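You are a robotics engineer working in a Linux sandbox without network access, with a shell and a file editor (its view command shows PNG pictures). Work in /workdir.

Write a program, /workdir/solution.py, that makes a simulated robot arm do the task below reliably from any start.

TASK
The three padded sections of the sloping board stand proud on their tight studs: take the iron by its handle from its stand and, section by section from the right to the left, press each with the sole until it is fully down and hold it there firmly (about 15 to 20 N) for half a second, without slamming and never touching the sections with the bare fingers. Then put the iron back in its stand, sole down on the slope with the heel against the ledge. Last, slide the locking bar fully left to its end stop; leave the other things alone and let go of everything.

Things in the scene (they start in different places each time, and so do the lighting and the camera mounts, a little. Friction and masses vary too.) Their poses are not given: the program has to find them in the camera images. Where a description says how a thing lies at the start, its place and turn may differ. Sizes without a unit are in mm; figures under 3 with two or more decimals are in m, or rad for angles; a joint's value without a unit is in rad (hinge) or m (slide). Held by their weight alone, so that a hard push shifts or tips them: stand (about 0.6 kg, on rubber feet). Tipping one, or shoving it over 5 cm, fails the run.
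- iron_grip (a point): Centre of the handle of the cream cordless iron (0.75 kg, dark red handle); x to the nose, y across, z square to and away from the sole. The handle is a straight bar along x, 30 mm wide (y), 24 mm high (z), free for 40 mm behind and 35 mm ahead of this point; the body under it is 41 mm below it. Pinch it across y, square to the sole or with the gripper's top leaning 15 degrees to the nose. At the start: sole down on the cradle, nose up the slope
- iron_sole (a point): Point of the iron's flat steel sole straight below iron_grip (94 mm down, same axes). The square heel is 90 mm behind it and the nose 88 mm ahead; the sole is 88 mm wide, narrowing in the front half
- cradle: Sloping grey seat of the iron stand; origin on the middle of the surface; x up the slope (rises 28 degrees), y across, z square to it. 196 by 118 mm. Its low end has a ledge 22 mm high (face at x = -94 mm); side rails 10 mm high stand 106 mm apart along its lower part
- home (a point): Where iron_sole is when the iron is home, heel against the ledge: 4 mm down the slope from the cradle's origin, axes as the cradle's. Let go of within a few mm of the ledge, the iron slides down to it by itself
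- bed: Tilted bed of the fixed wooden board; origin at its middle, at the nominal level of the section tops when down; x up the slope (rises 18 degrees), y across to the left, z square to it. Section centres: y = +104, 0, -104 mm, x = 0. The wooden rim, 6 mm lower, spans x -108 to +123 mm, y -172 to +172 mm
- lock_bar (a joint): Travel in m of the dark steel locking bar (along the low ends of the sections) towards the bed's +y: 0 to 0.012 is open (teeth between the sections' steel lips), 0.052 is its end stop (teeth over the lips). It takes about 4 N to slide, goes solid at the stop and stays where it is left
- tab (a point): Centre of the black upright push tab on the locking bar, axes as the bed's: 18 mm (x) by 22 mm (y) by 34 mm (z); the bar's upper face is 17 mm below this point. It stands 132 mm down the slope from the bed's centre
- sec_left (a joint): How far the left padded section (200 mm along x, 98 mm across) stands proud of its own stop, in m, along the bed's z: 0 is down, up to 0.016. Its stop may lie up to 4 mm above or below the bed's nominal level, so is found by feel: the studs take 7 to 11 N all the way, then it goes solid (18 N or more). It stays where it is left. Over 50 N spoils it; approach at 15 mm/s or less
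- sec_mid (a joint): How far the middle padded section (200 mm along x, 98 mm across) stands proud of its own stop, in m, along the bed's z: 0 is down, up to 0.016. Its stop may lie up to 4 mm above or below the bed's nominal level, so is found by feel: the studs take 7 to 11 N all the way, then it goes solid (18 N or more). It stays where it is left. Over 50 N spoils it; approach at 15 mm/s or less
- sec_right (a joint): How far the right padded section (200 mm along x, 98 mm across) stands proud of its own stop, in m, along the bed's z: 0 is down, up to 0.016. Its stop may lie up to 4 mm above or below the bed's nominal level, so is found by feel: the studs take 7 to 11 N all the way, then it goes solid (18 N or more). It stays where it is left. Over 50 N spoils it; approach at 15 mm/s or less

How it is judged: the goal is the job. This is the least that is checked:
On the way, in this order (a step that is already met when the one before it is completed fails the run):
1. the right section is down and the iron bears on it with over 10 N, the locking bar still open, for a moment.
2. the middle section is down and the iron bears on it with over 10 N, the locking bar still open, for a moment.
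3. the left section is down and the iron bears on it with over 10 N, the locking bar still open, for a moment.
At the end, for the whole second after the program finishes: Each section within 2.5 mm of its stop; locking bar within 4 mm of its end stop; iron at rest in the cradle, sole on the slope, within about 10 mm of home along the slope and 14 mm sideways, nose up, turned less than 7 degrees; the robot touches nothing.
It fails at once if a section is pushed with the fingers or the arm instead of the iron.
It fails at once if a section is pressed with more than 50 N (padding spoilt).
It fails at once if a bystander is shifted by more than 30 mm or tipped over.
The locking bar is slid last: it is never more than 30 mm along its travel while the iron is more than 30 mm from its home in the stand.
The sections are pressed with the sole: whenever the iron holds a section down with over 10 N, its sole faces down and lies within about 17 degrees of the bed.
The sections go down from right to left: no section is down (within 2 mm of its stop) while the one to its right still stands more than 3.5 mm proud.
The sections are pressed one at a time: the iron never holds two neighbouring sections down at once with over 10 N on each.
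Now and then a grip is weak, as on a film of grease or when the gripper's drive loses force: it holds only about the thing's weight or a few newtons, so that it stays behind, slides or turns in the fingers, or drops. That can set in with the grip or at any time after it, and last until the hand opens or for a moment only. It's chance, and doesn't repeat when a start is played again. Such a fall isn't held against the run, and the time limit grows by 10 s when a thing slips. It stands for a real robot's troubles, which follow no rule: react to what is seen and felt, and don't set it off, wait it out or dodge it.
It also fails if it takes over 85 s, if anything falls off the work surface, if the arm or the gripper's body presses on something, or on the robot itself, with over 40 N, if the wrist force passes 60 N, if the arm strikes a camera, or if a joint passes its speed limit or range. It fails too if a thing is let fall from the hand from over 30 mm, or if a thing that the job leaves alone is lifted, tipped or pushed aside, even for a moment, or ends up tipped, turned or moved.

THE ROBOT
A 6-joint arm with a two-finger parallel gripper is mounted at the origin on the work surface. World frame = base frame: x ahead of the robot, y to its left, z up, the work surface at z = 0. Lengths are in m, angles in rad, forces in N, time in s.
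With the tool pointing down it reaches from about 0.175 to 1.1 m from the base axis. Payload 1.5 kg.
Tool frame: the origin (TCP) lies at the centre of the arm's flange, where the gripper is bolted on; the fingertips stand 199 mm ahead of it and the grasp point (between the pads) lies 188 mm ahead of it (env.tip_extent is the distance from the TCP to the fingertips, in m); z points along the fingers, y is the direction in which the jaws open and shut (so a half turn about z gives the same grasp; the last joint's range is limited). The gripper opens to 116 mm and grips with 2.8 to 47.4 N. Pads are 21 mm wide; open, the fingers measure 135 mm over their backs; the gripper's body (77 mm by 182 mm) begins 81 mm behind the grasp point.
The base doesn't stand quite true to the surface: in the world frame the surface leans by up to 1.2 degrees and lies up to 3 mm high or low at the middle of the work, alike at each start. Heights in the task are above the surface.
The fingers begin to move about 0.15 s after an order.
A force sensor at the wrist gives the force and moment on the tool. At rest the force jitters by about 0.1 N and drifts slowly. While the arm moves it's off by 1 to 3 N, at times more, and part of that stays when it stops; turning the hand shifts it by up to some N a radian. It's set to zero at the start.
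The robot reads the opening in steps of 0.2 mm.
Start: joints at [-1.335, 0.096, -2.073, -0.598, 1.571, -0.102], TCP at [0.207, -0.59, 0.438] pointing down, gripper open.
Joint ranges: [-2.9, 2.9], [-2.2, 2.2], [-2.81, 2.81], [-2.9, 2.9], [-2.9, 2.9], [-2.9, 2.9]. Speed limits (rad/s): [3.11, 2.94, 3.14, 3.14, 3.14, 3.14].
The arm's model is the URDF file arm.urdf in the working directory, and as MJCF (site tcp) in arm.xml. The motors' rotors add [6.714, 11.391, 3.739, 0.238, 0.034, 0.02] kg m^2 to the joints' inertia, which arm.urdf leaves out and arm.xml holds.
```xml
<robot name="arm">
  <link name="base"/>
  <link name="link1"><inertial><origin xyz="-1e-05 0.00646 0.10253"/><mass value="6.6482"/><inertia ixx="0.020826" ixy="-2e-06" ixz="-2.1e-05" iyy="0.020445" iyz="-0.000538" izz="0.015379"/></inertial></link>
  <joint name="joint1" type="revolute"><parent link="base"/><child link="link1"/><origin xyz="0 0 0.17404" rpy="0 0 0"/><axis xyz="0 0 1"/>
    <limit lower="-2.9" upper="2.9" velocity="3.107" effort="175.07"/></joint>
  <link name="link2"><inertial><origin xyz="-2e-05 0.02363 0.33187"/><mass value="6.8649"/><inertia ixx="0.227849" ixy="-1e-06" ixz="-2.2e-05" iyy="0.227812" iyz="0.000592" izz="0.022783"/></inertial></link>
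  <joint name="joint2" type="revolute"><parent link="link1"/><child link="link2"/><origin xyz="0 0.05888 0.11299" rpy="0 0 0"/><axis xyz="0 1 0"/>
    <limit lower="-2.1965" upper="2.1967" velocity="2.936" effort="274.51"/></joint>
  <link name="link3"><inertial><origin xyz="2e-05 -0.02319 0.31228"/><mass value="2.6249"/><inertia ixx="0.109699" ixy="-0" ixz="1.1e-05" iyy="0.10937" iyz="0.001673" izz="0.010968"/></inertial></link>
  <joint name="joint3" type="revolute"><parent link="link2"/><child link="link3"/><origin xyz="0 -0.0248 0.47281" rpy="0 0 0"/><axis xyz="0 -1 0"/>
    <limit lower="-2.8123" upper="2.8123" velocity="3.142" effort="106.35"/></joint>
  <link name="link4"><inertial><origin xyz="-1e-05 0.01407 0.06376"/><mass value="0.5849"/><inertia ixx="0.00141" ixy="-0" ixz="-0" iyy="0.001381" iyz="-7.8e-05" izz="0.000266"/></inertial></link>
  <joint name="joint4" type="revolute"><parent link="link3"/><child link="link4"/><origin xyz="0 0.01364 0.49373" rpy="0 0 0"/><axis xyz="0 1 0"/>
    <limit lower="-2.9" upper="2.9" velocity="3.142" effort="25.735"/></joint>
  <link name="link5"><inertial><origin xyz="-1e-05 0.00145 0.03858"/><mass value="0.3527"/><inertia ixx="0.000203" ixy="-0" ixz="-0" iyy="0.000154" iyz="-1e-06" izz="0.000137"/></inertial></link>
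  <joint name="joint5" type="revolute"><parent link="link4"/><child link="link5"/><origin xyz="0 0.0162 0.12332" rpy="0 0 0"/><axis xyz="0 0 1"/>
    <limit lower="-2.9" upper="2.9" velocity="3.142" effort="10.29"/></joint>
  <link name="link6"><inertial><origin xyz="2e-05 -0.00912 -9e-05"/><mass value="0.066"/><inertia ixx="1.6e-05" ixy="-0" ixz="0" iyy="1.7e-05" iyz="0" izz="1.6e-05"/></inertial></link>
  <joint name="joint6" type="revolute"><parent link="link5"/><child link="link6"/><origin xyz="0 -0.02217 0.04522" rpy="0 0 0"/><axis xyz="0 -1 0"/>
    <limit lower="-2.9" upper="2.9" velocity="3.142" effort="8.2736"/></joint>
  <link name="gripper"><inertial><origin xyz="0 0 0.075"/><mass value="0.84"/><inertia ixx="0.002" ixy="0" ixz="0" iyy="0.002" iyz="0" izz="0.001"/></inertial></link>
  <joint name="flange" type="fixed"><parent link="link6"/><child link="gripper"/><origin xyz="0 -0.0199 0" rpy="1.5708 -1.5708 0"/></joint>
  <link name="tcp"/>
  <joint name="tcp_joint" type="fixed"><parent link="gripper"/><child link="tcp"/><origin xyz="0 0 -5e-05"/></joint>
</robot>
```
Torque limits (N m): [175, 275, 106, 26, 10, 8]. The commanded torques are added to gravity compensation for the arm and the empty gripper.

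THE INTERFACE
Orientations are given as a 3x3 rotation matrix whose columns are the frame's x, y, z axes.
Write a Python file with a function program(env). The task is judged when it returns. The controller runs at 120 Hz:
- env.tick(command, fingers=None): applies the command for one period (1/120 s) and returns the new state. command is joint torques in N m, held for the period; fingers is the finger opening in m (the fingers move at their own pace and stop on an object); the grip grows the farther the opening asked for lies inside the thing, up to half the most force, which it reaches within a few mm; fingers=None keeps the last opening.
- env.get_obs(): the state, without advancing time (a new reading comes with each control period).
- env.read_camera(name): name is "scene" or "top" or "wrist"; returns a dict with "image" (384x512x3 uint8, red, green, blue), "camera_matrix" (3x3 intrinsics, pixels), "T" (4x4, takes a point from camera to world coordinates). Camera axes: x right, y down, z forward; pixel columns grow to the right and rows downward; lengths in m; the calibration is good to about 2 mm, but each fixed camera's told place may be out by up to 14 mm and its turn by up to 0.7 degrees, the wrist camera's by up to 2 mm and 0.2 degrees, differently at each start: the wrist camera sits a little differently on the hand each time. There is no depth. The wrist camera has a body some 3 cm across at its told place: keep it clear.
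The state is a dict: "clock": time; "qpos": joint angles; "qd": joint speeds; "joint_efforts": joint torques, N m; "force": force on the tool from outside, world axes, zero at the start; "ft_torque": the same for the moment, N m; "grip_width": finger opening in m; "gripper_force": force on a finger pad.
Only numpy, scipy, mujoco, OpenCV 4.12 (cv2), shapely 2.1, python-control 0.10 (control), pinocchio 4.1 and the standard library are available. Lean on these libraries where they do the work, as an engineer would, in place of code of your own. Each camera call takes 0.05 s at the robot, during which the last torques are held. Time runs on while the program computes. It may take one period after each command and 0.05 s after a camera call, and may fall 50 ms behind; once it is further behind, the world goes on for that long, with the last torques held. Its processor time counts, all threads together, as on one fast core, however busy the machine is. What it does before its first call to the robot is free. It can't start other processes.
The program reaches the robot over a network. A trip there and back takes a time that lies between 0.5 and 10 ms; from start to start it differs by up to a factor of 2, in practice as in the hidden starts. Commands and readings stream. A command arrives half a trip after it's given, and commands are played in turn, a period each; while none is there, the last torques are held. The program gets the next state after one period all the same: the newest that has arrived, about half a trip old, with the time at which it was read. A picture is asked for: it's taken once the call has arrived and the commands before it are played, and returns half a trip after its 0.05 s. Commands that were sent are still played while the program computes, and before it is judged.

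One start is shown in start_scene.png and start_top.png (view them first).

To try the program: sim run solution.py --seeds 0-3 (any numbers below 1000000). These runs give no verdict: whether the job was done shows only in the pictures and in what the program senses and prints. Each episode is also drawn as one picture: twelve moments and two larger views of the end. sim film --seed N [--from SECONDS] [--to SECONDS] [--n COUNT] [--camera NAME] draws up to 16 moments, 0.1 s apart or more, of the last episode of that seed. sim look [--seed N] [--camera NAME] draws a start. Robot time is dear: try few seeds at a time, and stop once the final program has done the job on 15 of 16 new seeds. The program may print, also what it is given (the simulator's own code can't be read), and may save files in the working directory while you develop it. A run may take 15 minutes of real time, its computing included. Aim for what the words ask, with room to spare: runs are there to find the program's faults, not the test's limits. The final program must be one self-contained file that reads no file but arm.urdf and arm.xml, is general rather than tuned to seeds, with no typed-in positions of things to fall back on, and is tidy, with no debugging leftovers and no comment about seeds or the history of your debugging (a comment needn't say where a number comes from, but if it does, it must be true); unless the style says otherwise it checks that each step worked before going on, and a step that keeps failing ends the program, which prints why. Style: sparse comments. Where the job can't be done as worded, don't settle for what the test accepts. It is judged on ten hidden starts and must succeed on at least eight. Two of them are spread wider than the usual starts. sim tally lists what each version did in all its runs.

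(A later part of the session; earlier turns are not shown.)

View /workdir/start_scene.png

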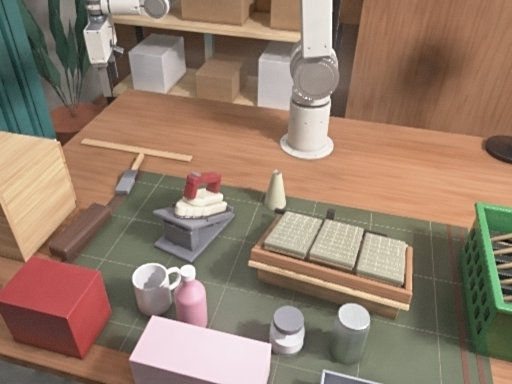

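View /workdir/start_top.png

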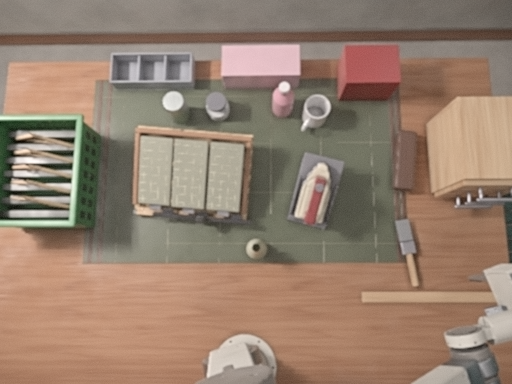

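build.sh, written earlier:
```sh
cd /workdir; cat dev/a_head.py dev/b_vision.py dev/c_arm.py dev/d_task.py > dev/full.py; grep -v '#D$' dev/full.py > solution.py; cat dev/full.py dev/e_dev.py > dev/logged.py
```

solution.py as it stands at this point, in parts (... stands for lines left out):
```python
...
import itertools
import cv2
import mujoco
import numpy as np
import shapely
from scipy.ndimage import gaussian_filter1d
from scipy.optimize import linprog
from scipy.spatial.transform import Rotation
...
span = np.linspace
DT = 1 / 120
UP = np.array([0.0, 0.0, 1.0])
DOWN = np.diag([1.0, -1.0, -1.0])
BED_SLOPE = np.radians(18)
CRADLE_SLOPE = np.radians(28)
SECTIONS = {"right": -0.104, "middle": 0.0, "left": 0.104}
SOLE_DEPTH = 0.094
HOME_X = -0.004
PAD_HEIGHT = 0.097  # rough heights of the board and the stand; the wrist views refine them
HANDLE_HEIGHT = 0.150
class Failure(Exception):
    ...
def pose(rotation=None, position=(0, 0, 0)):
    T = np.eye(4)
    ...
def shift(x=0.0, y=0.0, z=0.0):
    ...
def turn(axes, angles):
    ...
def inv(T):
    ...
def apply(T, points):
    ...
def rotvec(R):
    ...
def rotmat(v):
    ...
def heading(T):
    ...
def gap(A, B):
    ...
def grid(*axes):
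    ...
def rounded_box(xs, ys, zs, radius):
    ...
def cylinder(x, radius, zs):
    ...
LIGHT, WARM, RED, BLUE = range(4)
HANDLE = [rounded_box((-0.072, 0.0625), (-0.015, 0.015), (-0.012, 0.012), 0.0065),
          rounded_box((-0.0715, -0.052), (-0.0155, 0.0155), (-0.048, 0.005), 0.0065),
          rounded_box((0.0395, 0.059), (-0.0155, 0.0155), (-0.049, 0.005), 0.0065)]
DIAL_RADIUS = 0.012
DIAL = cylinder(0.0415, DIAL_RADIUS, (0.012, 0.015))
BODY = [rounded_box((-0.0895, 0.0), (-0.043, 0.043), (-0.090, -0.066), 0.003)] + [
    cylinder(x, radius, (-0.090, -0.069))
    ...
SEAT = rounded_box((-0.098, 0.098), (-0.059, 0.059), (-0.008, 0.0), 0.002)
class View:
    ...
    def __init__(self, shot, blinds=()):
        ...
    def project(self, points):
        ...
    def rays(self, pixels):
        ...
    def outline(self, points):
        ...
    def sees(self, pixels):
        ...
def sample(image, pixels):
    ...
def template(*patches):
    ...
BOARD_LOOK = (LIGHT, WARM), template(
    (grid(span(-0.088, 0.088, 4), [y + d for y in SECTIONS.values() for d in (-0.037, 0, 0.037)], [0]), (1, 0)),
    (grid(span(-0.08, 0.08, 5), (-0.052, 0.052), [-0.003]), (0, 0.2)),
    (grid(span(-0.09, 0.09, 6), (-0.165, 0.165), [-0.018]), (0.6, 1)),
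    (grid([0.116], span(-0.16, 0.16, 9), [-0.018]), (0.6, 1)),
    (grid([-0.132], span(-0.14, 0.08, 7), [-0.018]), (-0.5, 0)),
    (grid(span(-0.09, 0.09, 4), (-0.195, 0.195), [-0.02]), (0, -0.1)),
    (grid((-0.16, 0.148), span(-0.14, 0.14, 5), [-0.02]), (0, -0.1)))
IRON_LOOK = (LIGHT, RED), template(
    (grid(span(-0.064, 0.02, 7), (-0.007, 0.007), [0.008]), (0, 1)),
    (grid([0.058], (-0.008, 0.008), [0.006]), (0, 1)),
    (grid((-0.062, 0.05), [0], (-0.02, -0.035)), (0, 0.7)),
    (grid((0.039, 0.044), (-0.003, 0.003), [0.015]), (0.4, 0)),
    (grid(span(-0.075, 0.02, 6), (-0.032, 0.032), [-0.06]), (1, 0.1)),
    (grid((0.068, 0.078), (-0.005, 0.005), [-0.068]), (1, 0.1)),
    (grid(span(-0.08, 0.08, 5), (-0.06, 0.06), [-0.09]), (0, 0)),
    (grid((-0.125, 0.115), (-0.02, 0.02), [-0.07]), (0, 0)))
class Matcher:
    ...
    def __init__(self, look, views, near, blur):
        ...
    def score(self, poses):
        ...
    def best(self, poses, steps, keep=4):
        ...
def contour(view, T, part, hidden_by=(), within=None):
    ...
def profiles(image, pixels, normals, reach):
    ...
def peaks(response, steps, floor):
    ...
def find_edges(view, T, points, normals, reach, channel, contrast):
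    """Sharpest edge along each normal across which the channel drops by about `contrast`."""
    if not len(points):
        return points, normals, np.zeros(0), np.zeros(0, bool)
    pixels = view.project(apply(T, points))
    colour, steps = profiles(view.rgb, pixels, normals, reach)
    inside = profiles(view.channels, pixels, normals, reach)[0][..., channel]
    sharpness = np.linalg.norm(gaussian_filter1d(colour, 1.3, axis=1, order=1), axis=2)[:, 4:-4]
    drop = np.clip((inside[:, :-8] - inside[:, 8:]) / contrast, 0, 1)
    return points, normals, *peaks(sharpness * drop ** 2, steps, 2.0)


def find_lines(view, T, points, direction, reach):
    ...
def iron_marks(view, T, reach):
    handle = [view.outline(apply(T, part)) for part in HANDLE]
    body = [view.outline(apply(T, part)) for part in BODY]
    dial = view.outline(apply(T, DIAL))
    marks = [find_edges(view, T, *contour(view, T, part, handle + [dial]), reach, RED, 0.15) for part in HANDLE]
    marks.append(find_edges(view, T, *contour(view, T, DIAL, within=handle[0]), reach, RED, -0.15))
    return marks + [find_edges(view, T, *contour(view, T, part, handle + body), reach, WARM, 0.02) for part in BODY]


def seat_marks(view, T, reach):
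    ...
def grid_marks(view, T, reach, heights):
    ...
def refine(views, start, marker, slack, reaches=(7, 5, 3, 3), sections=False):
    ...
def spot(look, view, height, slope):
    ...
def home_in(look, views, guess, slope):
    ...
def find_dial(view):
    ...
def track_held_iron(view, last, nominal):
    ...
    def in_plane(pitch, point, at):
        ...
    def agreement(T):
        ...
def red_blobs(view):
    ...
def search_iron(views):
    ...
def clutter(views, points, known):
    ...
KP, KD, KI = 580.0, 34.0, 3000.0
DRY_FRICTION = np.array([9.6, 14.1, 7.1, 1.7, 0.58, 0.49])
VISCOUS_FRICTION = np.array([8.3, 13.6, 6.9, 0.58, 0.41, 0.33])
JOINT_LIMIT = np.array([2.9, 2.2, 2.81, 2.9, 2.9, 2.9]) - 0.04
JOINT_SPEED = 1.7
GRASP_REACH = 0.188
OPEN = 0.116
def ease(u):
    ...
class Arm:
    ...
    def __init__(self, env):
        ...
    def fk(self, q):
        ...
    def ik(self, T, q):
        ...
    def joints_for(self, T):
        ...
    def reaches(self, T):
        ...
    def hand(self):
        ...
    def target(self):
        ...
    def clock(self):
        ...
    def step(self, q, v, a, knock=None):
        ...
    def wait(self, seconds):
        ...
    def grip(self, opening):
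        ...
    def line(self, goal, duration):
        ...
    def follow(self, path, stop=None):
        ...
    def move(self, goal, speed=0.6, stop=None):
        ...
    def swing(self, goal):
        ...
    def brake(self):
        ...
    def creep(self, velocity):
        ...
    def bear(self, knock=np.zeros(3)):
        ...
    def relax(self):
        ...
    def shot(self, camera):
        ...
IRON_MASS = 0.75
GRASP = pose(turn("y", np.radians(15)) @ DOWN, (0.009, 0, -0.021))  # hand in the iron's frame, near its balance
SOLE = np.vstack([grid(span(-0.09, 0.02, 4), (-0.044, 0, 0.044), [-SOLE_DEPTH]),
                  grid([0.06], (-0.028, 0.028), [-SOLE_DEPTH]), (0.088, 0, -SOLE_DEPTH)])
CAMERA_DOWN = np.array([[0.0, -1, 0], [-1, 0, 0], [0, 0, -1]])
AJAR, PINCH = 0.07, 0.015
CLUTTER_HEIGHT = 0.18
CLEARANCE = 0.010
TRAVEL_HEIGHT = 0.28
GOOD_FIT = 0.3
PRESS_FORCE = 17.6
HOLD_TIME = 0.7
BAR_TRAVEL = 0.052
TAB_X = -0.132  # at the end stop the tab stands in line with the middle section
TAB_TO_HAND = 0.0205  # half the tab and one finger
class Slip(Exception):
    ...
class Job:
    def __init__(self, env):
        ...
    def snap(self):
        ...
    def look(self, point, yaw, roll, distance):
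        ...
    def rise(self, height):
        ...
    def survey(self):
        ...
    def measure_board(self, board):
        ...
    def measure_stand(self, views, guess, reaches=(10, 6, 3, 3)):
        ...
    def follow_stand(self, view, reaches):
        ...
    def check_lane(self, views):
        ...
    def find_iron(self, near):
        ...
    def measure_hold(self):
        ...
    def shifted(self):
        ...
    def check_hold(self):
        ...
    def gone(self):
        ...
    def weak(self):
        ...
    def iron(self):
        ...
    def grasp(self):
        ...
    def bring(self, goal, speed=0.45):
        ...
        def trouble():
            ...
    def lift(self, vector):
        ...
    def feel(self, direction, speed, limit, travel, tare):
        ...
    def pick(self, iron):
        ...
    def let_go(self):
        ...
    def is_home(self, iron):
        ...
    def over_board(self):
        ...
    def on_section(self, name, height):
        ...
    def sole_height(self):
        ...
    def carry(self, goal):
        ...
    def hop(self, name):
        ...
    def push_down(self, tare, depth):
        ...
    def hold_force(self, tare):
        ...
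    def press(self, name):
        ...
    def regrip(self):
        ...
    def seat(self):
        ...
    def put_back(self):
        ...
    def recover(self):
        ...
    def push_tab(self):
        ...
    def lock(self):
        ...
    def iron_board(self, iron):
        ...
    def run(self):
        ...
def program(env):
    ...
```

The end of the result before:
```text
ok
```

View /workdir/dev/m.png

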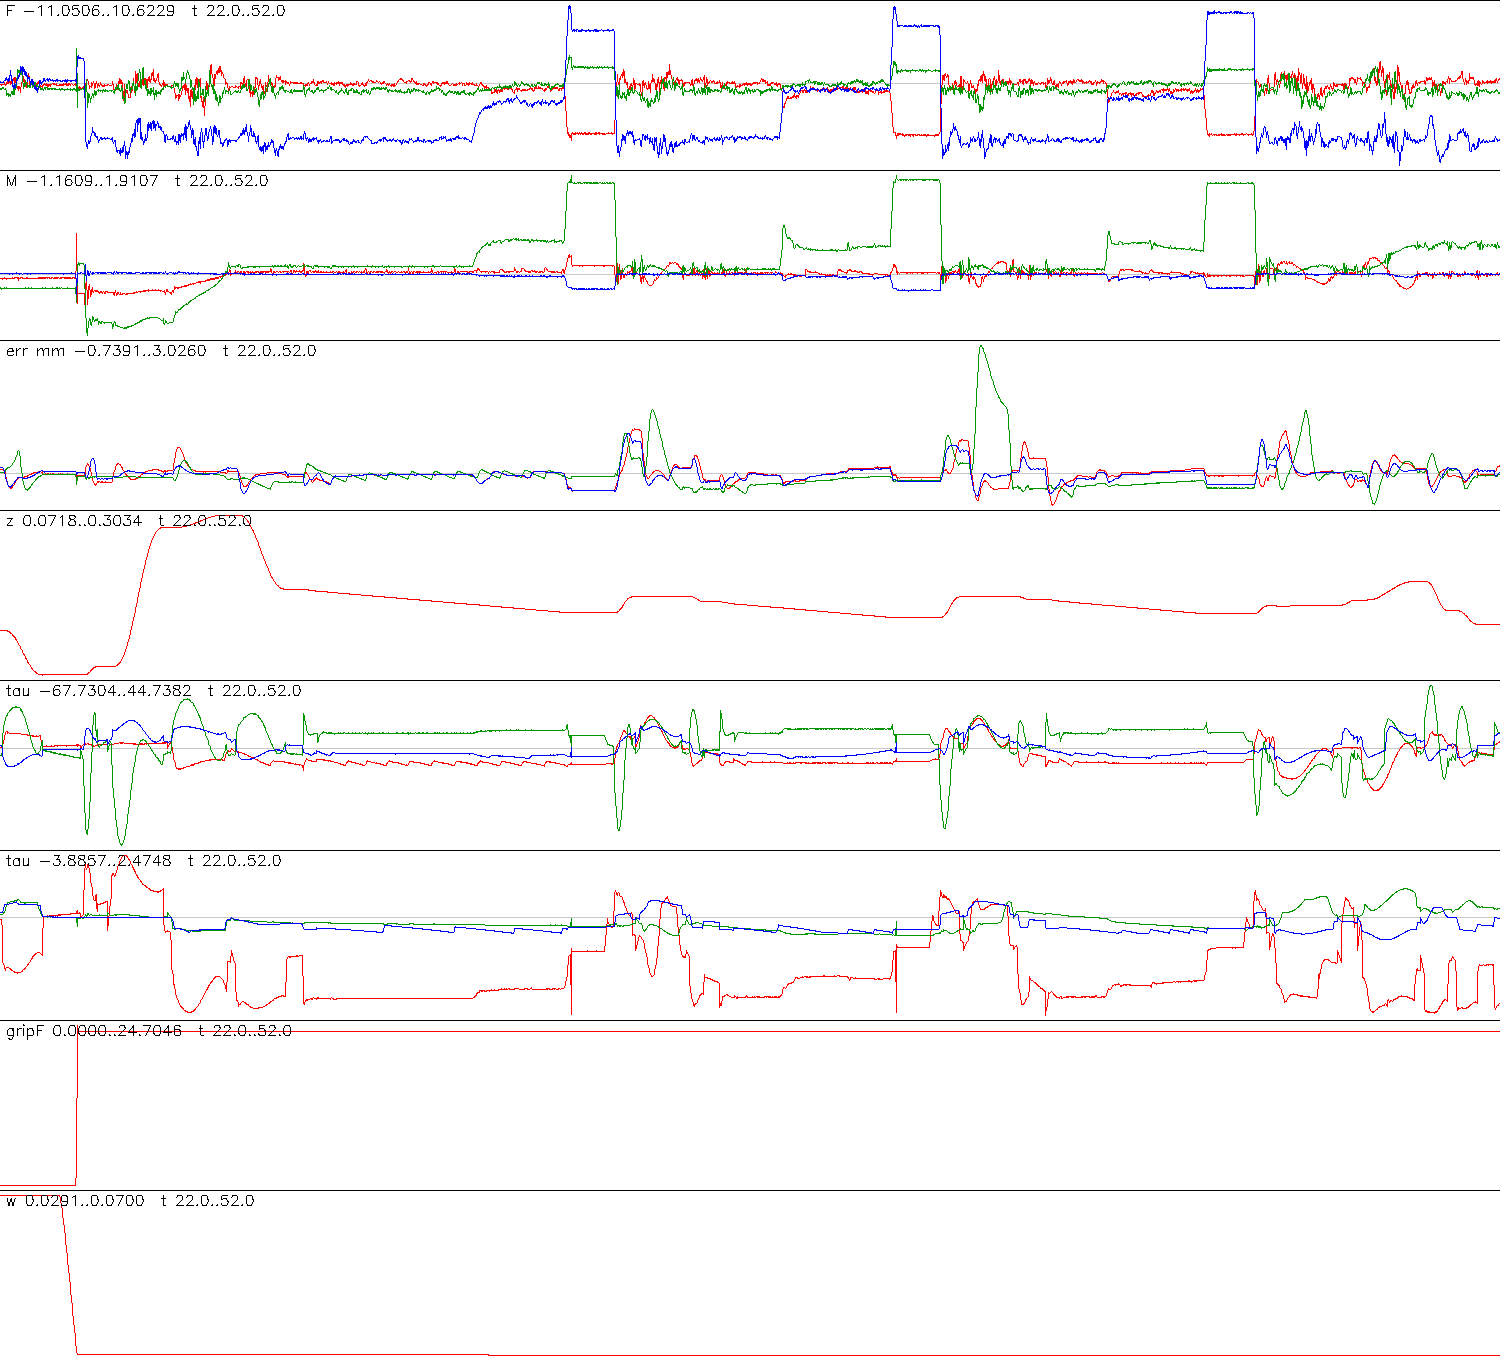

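```bash
cd /workdir && sh dev/build.sh && md5sum solution.py && awk 'length>120' solution.py; grep -n "#D\|seed" solution.py; sim run solution.py --seeds 2000-2003
```

```text
1bda6aed1d80db85c661600fff57f258  solution.py
seed 2000: ran (49.95 s, 3.17 s of it while the program computed)
  peaks (forces smoothed over 0.04 s; joint_speed as a share of its limit): {'wrist_N': 14.81, 'joint_speed': 0.55}
  printed:
    The right section is down.
    The middle section is down.
    The left section is down.
    The iron is back in its stand.
    The locking bar is at its end stop.
    Done.
seed 2001: ran (46.18 s, 0.52 s of it while the program computed)
  peaks (forces smoothed over 0.04 s; joint_speed as a share of its limit): {'wrist_N': 19.9, 'joint_speed': 0.55}
  printed:
    The right section is down.
    The middle section is down.
    The left section is down.
    The iron is back in its stand.
    The locking bar is at its end stop.
    Done.
seed 2002: ran (46.85 s, 0.51 s of it while the program computed)
  peaks (forces smoothed over 0.04 s; joint_speed as a share of its limit): {'wrist_N': 16.29, 'joint_speed': 0.55}
  printed:
    The right section is down.
    The middle section is down.
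    The left section is down.
    The iron is back in its stand.
    The locking bar is at its end stop.
    Done.
seed 2003: ran (46.89 s, 0.82 s of it while the program computed)
  peaks (forces smoothed over 0.04 s; joint_speed as a share of its limit): {'wrist_N': 14.08, 'joint_speed': 0.55}
  printed:
    The right section is down.
    The middle section is down.
    The left section is down.
    The iron is back in its stand.
    The locking bar is at its end stop.
    Done.
seed 2000 drawn, picture: /workdir/pics/film_35_2000.png
seed 2001 drawn, picture: /workdir/pics/film_35_2001.png
seed 2002 drawn, picture: /workdir/pics/film_35_2002.png
seed 2003 drawn, picture: /workdir/pics/film_35_2003.png
4 run
```

View /workdir/pics/film_35_2000.png

View /workdir/pics/film_35_2001.png

View /workdir/pics/film_35_2002.png

View /workdir/pics/film_35_2003.png

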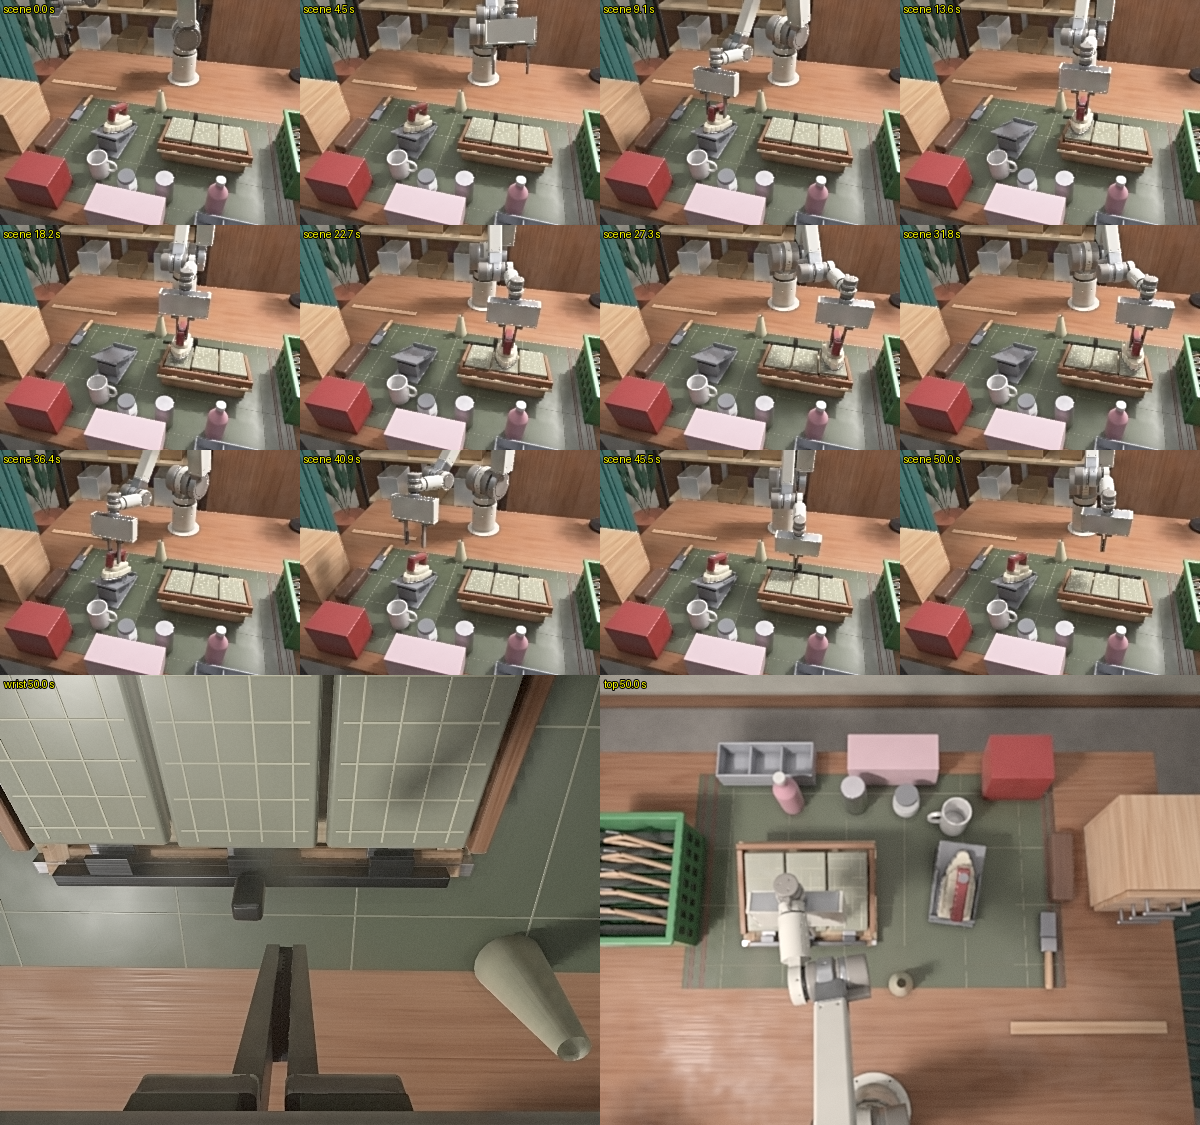

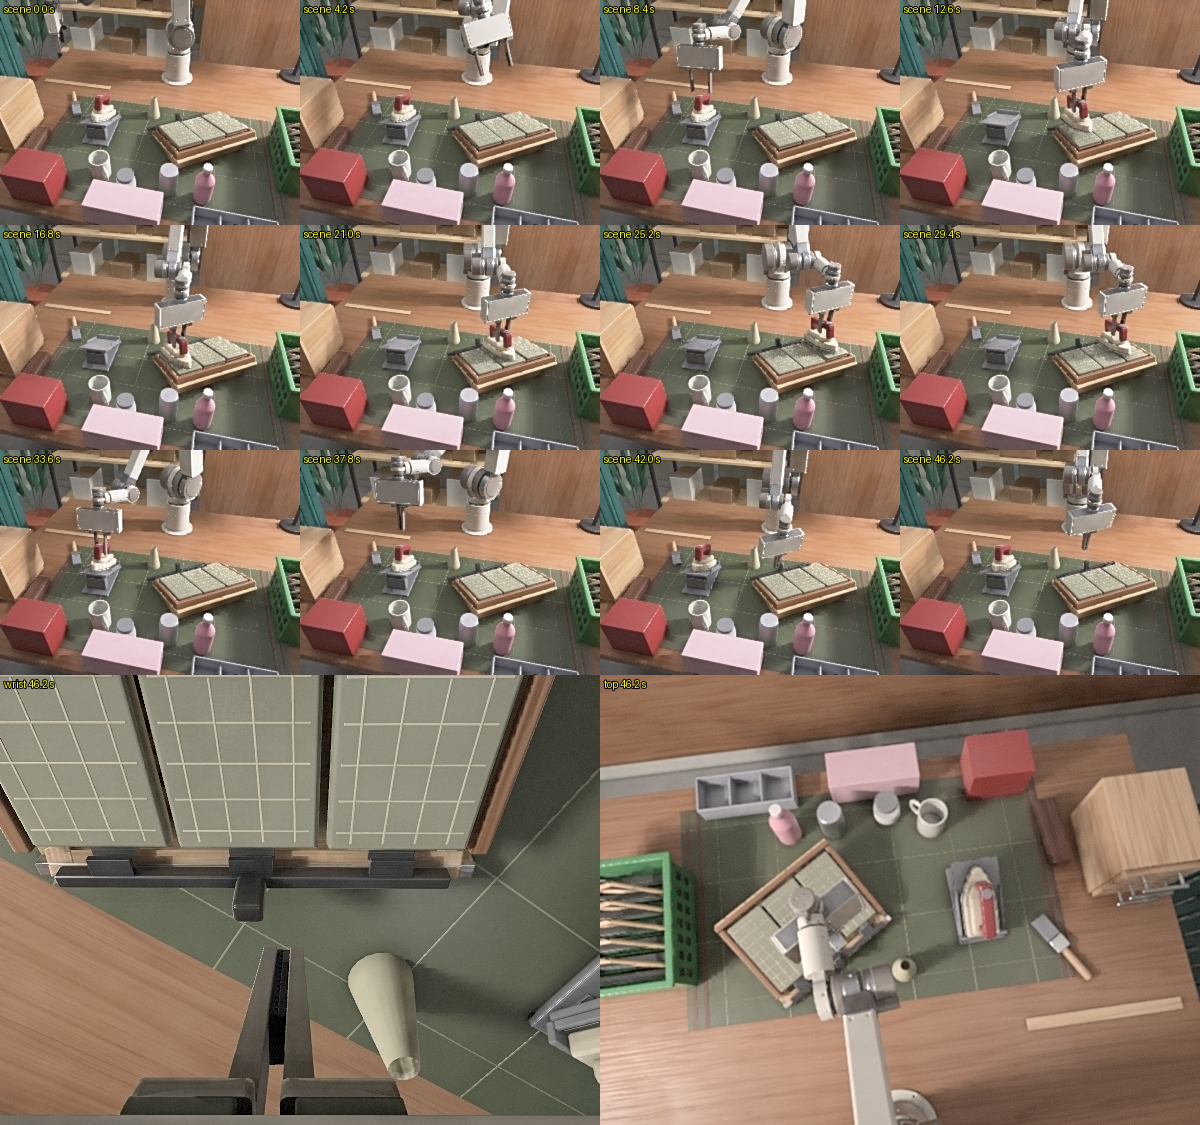

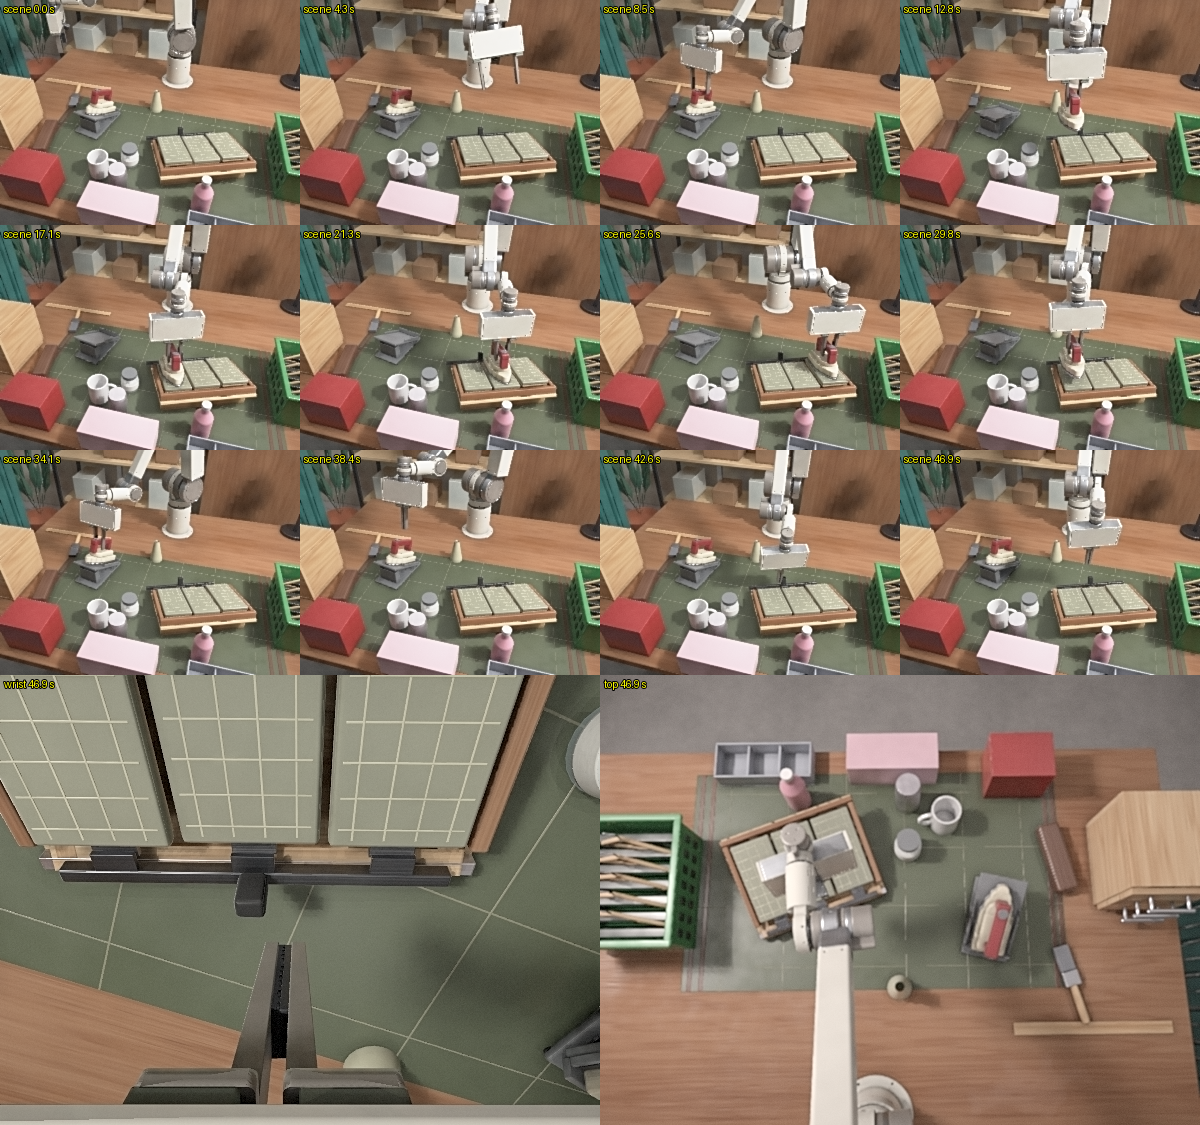

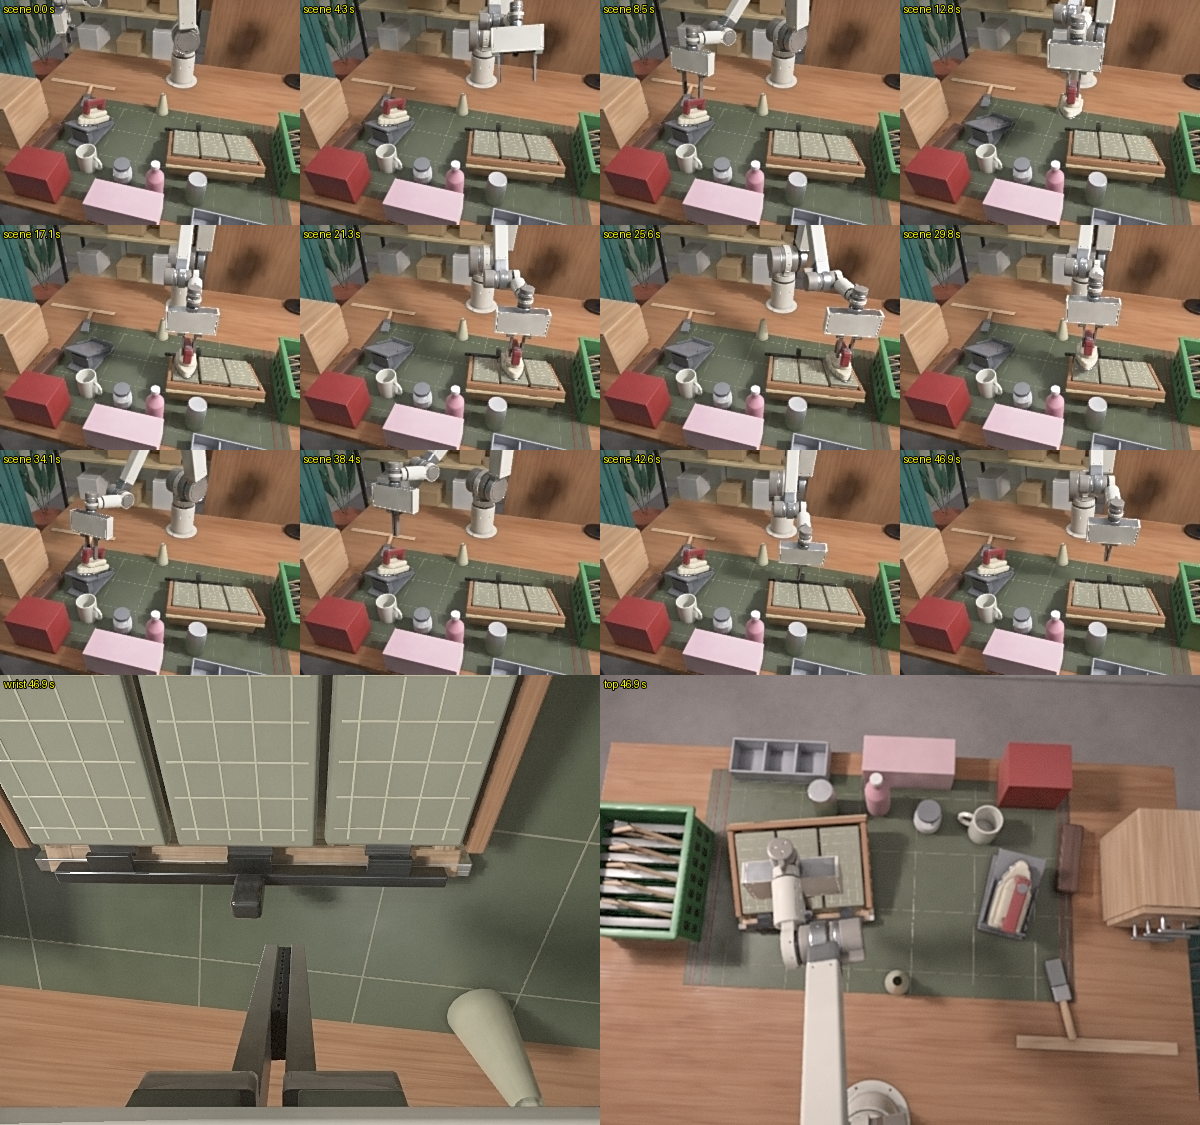

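```bash
cd /workdir && sim run dev/logged.py --seeds 2000 | cut -c1-170
```

```text
seed 2000: ran (49.83 s, 3.16 s of it while the program computed)
  peaks (forces smoothed over 0.04 s; joint_speed as a share of its limit): {'wrist_N': 15.02, 'joint_speed': 0.55}
  printed:
    spot [539.9 175.8  97.    0.3 -18.    0. ] 0.7431071251252732 [ 525.5 -200.7  150.    -6.4  -28.     0. ] 0.7665317187268132
    bed [-2.7  1.4  0.8  0.2  0.2 -0.5] [533.5 169.3  95.1   0.6 -17.8  -0.6] 0.8942307692307693 [ 0.0035 -0.0015 -0.002 ]
    iron [ 521.2 -207.8  149.5   -5.1  -27.9   -0.6] [ 522.5 -207.   147.1   -6.7  -27.9    0.1] 0.4784110535405872
    stand [ 1.7 -2.7  0.2  0.2  0.  -0. ] 0.5769230769230769
    lane 6842 0 0 0 False
      hold 9.73 [-2.2  0.1 -1.4 -0.1 -1.6 -0.6] 0.36 23.7 [0.1 1.8 2.8]
      hold 10.43 [-1.1 -0.   0.2 -0.2 -0.8 -0.2] 0.37 23.7 [ 0.9 -0.4 -7.1]
    carry True [0.0644 0.    ]
      hold 11.34 [-1.4  0.1 -2.1  0.  -3.1 -1.1] 0.39 23.7 [ 1.  -0.4 -6.8]
      hold 12.89 [-1.7  0.1 -0.2 -0.5 -0.6 -0.7] 0.31 23.7 [ 0.7 -0.6 -7.2]
       held 16.4 {1: 26.0, -1: 23.0}
      hold 18.24 [-2.4  0.4 -1.  -0.3 -1.  -0.4] 0.25 23.7 [-5.7 -0.7  8. ]
    right top 3.5 stop -11.6 True False
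    The right section is down.
      hold 18.98 [-2.2  0.4 -0.7 -0.3 -0.7 -0.2] 0.32 23.7 [ 0.5 -0.4 -7. ]
      hold 20.12 [-0.1 -0.2  2.6  0.2  0.8 -0.3] 0.25 23.7 [ 0.6 -0.6 -6.9]
       held 16.6 {1: 23.0, -1: 23.0}
      hold 24.57 [-3.4  0.6 -2.2 -0.2 -1.  -0.2] 0.25 23.7 [-5.5 -0.7  8.3]
    middle top -1.5 stop -12.2 True False
    The middle section is down.
      hold 25.33 [ 0.3 -0.3  2.9 -0.1  0.7 -0.3] 0.27 23.7 [ 0.5 -0.1 -7.2]
      hold 26.49 [-0.6 -0.4  1.7  0.3  0.5 -0.5] 0.3 23.7 [ 0.7 -0.6 -7. ]
       held 18.8 {1: 14.0, -1: 20.0}
      hold 30.88 [-3.8  0.4 -3.1 -0.  -1.5 -0.6] 0.34 23.7 [-7.5 -1.3 10.1]
    left top -2.0 stop -15.7 True False
    The left section is down.
      hold 31.55 [ 1.8 -1.   4.8  0.3  1.8 -0.3] 0.31 23.7 [ 0.6 -0.8 -7.4]
      hold 33.07 [-2.1  0.4 -0.7 -0.4 -0.9 -0.2] 0.33 23.7 [ 0.7 -0.4 -7.1]
    carry True [0.     0.0339]
      hold 33.62 [-2.2  0.4 -0.8 -0.4 -0.9 -0.2] 0.33 23.7 [ 0.7 -0.5 -7.1]
      hold 35.16 [-2.4  0.2 -2.4  0.  -2.6 -0.5] 0.34 23.7 [ 1.2 -0.2 -7.3]
      hold 35.89 [-0.8 -0.1  1.1  0.2 -0.2 -0.3] 0.37 23.7 [ 1.  -0.7 -7.1]
    stand [-0.1 -1.   0.5  0.7 -0.   0. ] 0.5401069518716578
      hold 37.92 [-3.   0.1 -2.  -0.  -1.3 -0.6] 0.36 23.7 [-1.6  0.6 -4.2]
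    seat [ 6.1 -0.1  0.1 -0.  -0.  -0. ]
    seat [-0.7 -0.4  0.   0.4 -0.   0. ]
    let go [-2.3 -0.5 -0.1 -0.3 -0.4 -0. ] 0.3970223325062035
    The iron is back in its stand.
    bar -2.1790437955759162e-05 14.421361456673196 6
    The locking bar is at its end stop.
    Done.
    dev/runs/a0845c.pkl
seed 2000 drawn, picture: /workdir/pics/film_36_2000.png
1 run
```

```bash
cd /workdir && cat dev/e_dev.py; cat dev/t9.py | head -40
```

```text


def show(T): return np.r_[T[:3,3]*1e3,Rotation.from_matrix(T[:3,:3]).as_euler('ZYX',degrees=True)].round(1)
_program=program
def program(env):
    import pickle,time,os
    np.set_printoptions(precision=4,suppress=True,linewidth=170)
    log=[];shots=[];tag=[None];arms=[]
    class W:
        tip_extent=env.tip_extent
        def get_obs(s): return env.get_obs()
        def tick(s,t,f=None):
            o=env.tick(t,f);a=arms[0]
            log.append(np.concatenate([[o['clock']],o['qpos'],o['qd'],t,o['force'],o['ft_torque'],[o['grip_width'],o['gripper_force'],f],a.previous[0]]));return o
        def read_camera(s,n):
            c=env.read_camera(n);shots.append(dict(c,name=n,obs=env.get_obs()));return c
    init=Arm.__init__
    def hook(s,e): arms.append(s);init(s,e)
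    Arm.__init__=hook
    name='dev/runs/%s.pkl'%os.urandom(3).hex()
    def save():
        pickle.dump((shots,np.array(log)),open(name,'wb'))
    try: _program(W())
    finally: print(name);save()
import sys,pickle,glob,time
exec(open('solution.py').read())
np.set_printoptions(precision=3,suppress=True,linewidth=150)
def show(T): return np.r_[T[:3,3]*1e3,Rotation.from_matrix(T[:3,:3]).as_euler('ZYX',degrees=True)].round(1)
for f in sorted(glob.glob('dev/runs/*'))+['dev/old/a4582e.pkl','dev/old/087107.pkl','dev/old/916f86.pkl','dev/old/214385014.pkl']:
    S,L=pickle.load(open(f,'rb'));cur=[S[0]]
    class E:
        tip_extent=.1993
        def get_obs(s): return cur[0]['obs']
        def read_camera(s,n): return cur[0]
    J=Job(E());print(f)
    for s in [s for s in S if abs(s['obs']['grip_width']-.03)<.002][1::3]:
        cur[0]=s;v=J.snap();N=J.arm.hand@inv(GRASP);t=time.time()
        T,fit=track_held_iron(v,N@pose(turn('y',.3),(.03,0,-.03)),N);t=time.time()-t
        print('  %.1f'%s['obs']['clock'],show(inv(N)@T),round(fit,2),round(t,2))
```

```bash
cd /workdir && cat > dev/t13.py <<'E'
import sys,pickle,glob,time
exec(open('solution.py').read())
np.set_printoptions(precision=2,suppress=True,linewidth=150)
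def load(f):
    S,L=pickle.load(open(f,'rb'));cur=[S[0]]
    class E:
        tip_extent=.1993
        def get_obs(s): return cur[0]['obs']
        def read_camera(s,n): return cur[0]
        def tick(s,*a): return cur[0]['obs']
    J=Job(E())
    for s in S:
        if abs(s['obs']['grip_width']-.03)<.002:
            cur[0]=s;yield s,J.snap(),J.arm.hand@inv(GRASP)
if __name__=='__main__':
  ims=[]
  for f,ks in (('dev/runs/a0845c.pkl',(0,4,7)),('dev/runs/2b11ad.pkl',(0,4,7))):
    row=[]
    for k,(s,v,N) in enumerate(load(f)):
        if k not in ks: continue
        T,fit=track_held_iron(v,N,N);im=cv2.resize(s['image'][...,::-1],None,fx=2,fy=2,interpolation=cv2.INTER_CUBIC).copy()
        M=iron_marks(v,T,3);print(fit,[(int((ok&(abs(o)<1)).sum()),len(ok)) for p,n,o,ok in M])
        for p,n,o,ok in M:
            if len(p):
                for q,oo,k_ in zip(v.project(apply(T,p)),o,ok): cv2.circle(im,tuple((q*2+.5).round().astype(int).tolist()),1,(0,255,0) if k_ and abs(oo)<1 else (255,0,0) if k_ else (0,0,0),-1)
        row.append(im[:,260:760])
    ims.append(np.hstack(row))
  cv2.imwrite('dev/m.png',np.vstack(ims))
E
export OMP_NUM_THREADS=1; python dev/t13.py
```

View /workdir/dev/m.png

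```text
0.3581081081081081 [(30, 40), (0, 2), (17, 62), (20, 32), (8, 29), (3, 32), (8, 36), (7, 32), (9, 30)]
0.24829931972789115 [(22, 39), (0, 4), (16, 61), (16, 32), (0, 28), (0, 31), (5, 36), (3, 33), (14, 30)]
0.2793103448275862 [(25, 41), (0, 11), (12, 62), (15, 32), (1, 27), (4, 32), (11, 37), (3, 31), (5, 29)]
0.5612244897959183 [(33, 43), (0, 1), (37, 64), (16, 33), (18, 29), (8, 32), (16, 36), (17, 32), (27, 29)]
0.5 [(30, 43), (0, 0), (34, 62), (13, 32), (0, 29), (1, 33), (16, 36), (24, 32), (27, 29)]
0.4934210526315789 [(33, 46), (0, 4), (35, 62), (13, 32), (0, 28), (5, 33), (19, 36), (21, 32), (21, 29)]
```

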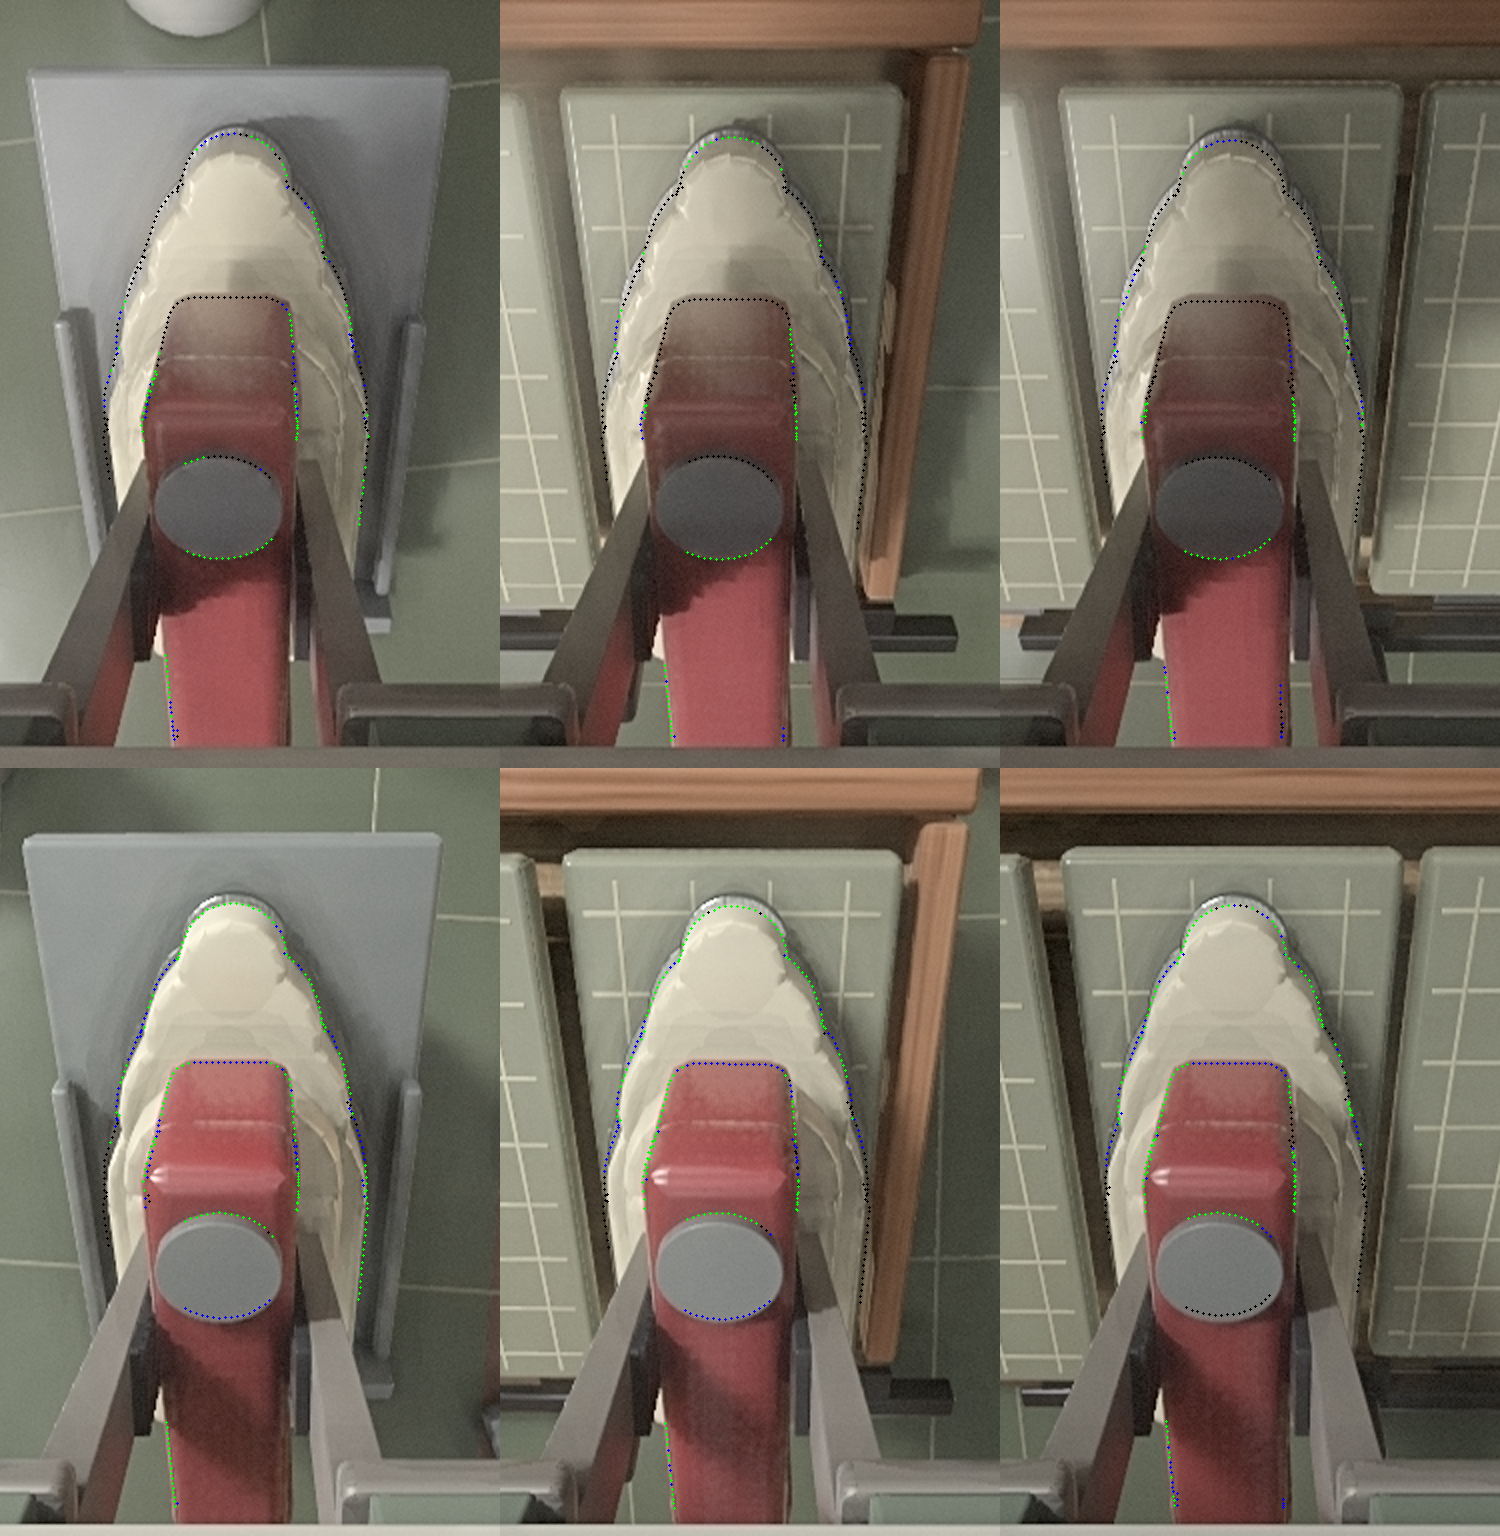

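```bash
cd /workdir && ls dev/runs dev/old | tr '\n' ' '; cat > dev/t14.py <<'E'
import sys
exec(open('dev/t13.py').read().split("if __name__")[0])
src=open('solution.py').read()
files=sorted(glob.glob('dev/runs/*'))+sorted(glob.glob('dev/old/*'),key=lambda f:-__import__('os').path.getmtime(f))[:22]
D={}
for f in files:
    try: d=list(load(f))
    except Exception as e: continue
    if len(d)>=12: D[f]=d[::2]
print(len(D))
def variant(floor,red,warm):
    s=src.replace("drop ** 2, steps, 2.0)","drop ** 2, steps, %g)"%floor).replace("RED, 0.15)","RED, %g)"%red).replace("RED, -0.15)","RED, %g)"%-red).replace("WARM, 0.02)","WARM, %g)"%warm)
    g={};exec(s,g);return g
slack=[0.02, 0.003, 0.02, 0.01, 0.3, 0.01]
for var in eval(sys.argv[1]):
    g=variant(*var);R=[];W=[];rng=np.random.default_rng(0)
    for f,d in D.items():
        F=[];X=[]
        for s,v,N in d:
            T,fit,_=g['refine']([v],N,g['iron_marks'],slack,(8,4,3));F.append(fit);E_=inv(N)@T;X.append(np.r_[E_[:3,3]*1e3,np.degrees(rotvec(E_[:3,:3])[1])])
            st=T@pose(turn('y',rng.uniform(-.4,.4)),(rng.uniform(-.02,.02),0,rng.uniform(-.02,.02)))
            T2,f2,_=g['refine']([v],st,g['iron_marks'],slack,(8,4,3))
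            if fit>.3 and (gap(T,T2)[0]>.012 or gap(T,T2)[1]>.14): W.append(f2)
        X=np.array(X);R.append(np.r_[np.median(F),min(F),np.ptp(X,axis=0)])
        if 'a0845c' in f: a=R[-1]
    R=np.array(R);print(var,'dim',a,'median',np.median(R,0),'lowest',np.sort(R[:,0])[:5],'wrong',len(W),np.percentile(W,[50,90,100]))
E
export OMP_NUM_THREADS=1; python dev/t14.py "[(2,.15,.02),(1,.15,.02),(.5,.15,.02),(2,.08,.02),(1,.08,.02),(1,.08,.012),(.5,.08,.02),(1,.05,.02)]"
```

```text
dev/old: 087107.pkl 214138565.pkl 214385013.pkl 214385014.pkl 813d3e.pkl 8b797d.pkl 916f86.pkl a4582e.pkl d0c268.pkl df851f.pkl e4753c.pkl  dev/runs: 00686b.pkl 0c7add.pkl 10cc4c.pkl 192c3e.pkl 19c8f6.pkl 2b11ad.pkl 4219ee.pkl 59be92.pkl 8dbc30.pkl 8de91f.pkl 9c6158.pkl a0845c.pkl ab636e.pkl ad24ba.pkl df6de2.pkl e98eb2.pkl ee663e.pkl 20
(2, 0.15, 0.02) dim [0.33 0.25 4.22 0.93 6.15 3.19] median [0.43 0.29 3.99 0.91 6.79 3.55] lowest [0.2  0.25 0.27 0.33 0.39] wrong 109 [0.21 0.29 0.45]
(1, 0.15, 0.02) dim [0.37 0.34 3.43 0.86 5.19 2.54] median [0.44 0.27 4.03 0.87 6.84 4.74] lowest [0.2  0.27 0.3  0.37 0.38] wrong 106 [0.22 0.31 0.48]
(0.5, 0.15, 0.02) dim [0.43 0.37 3.49 0.9  5.15 2.72] median [0.43 0.29 6.1  0.9  7.14 5.53] lowest [0.19 0.3  0.3  0.38 0.39] wrong 105 [0.23 0.32 0.47]
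(2, 0.08, 0.02) dim [0.37 0.35 1.7  0.62 2.78 2.23] median [0.44 0.27 4.31 0.84 7.83 5.65] lowest [0.18 0.26 0.28 0.37 0.37] wrong 104 [0.22 0.29 0.39]
(1, 0.08, 0.02) dim [0.42 0.39 1.56 0.49 2.76 2.17] median [0.42 0.25 5.04 0.98 7.8  4.78] lowest [0.18 0.28 0.29 0.36 0.37] wrong 105 [0.23 0.3  0.38]
(1, 0.08, 0.012) dim [0.47 0.42 1.58 0.5  2.75 1.79] median [0.43 0.27 5.94 0.97 8.91 4.64] lowest [0.18 0.31 0.31 0.37 0.38] wrong 112 [0.24 0.33 0.4 ]
(0.5, 0.08, 0.02) dim [0.45 0.42 1.48 0.45 2.67 2.28] median [0.41 0.26 6.7  0.93 7.93 5.98] lowest [0.18 0.31 0.31 0.35 0.35] wrong 110 [0.24 0.32 0.4 ]
(1, 0.05, 0.02) dim [0.43 0.39 1.55 0.54 2.57 2.34] median [0.39 0.25 6.83 1.09 9.1  6.24] lowest [0.19 0.3  0.3  0.34 0.34] wrong 107 [0.24 0.33 0.45]
```

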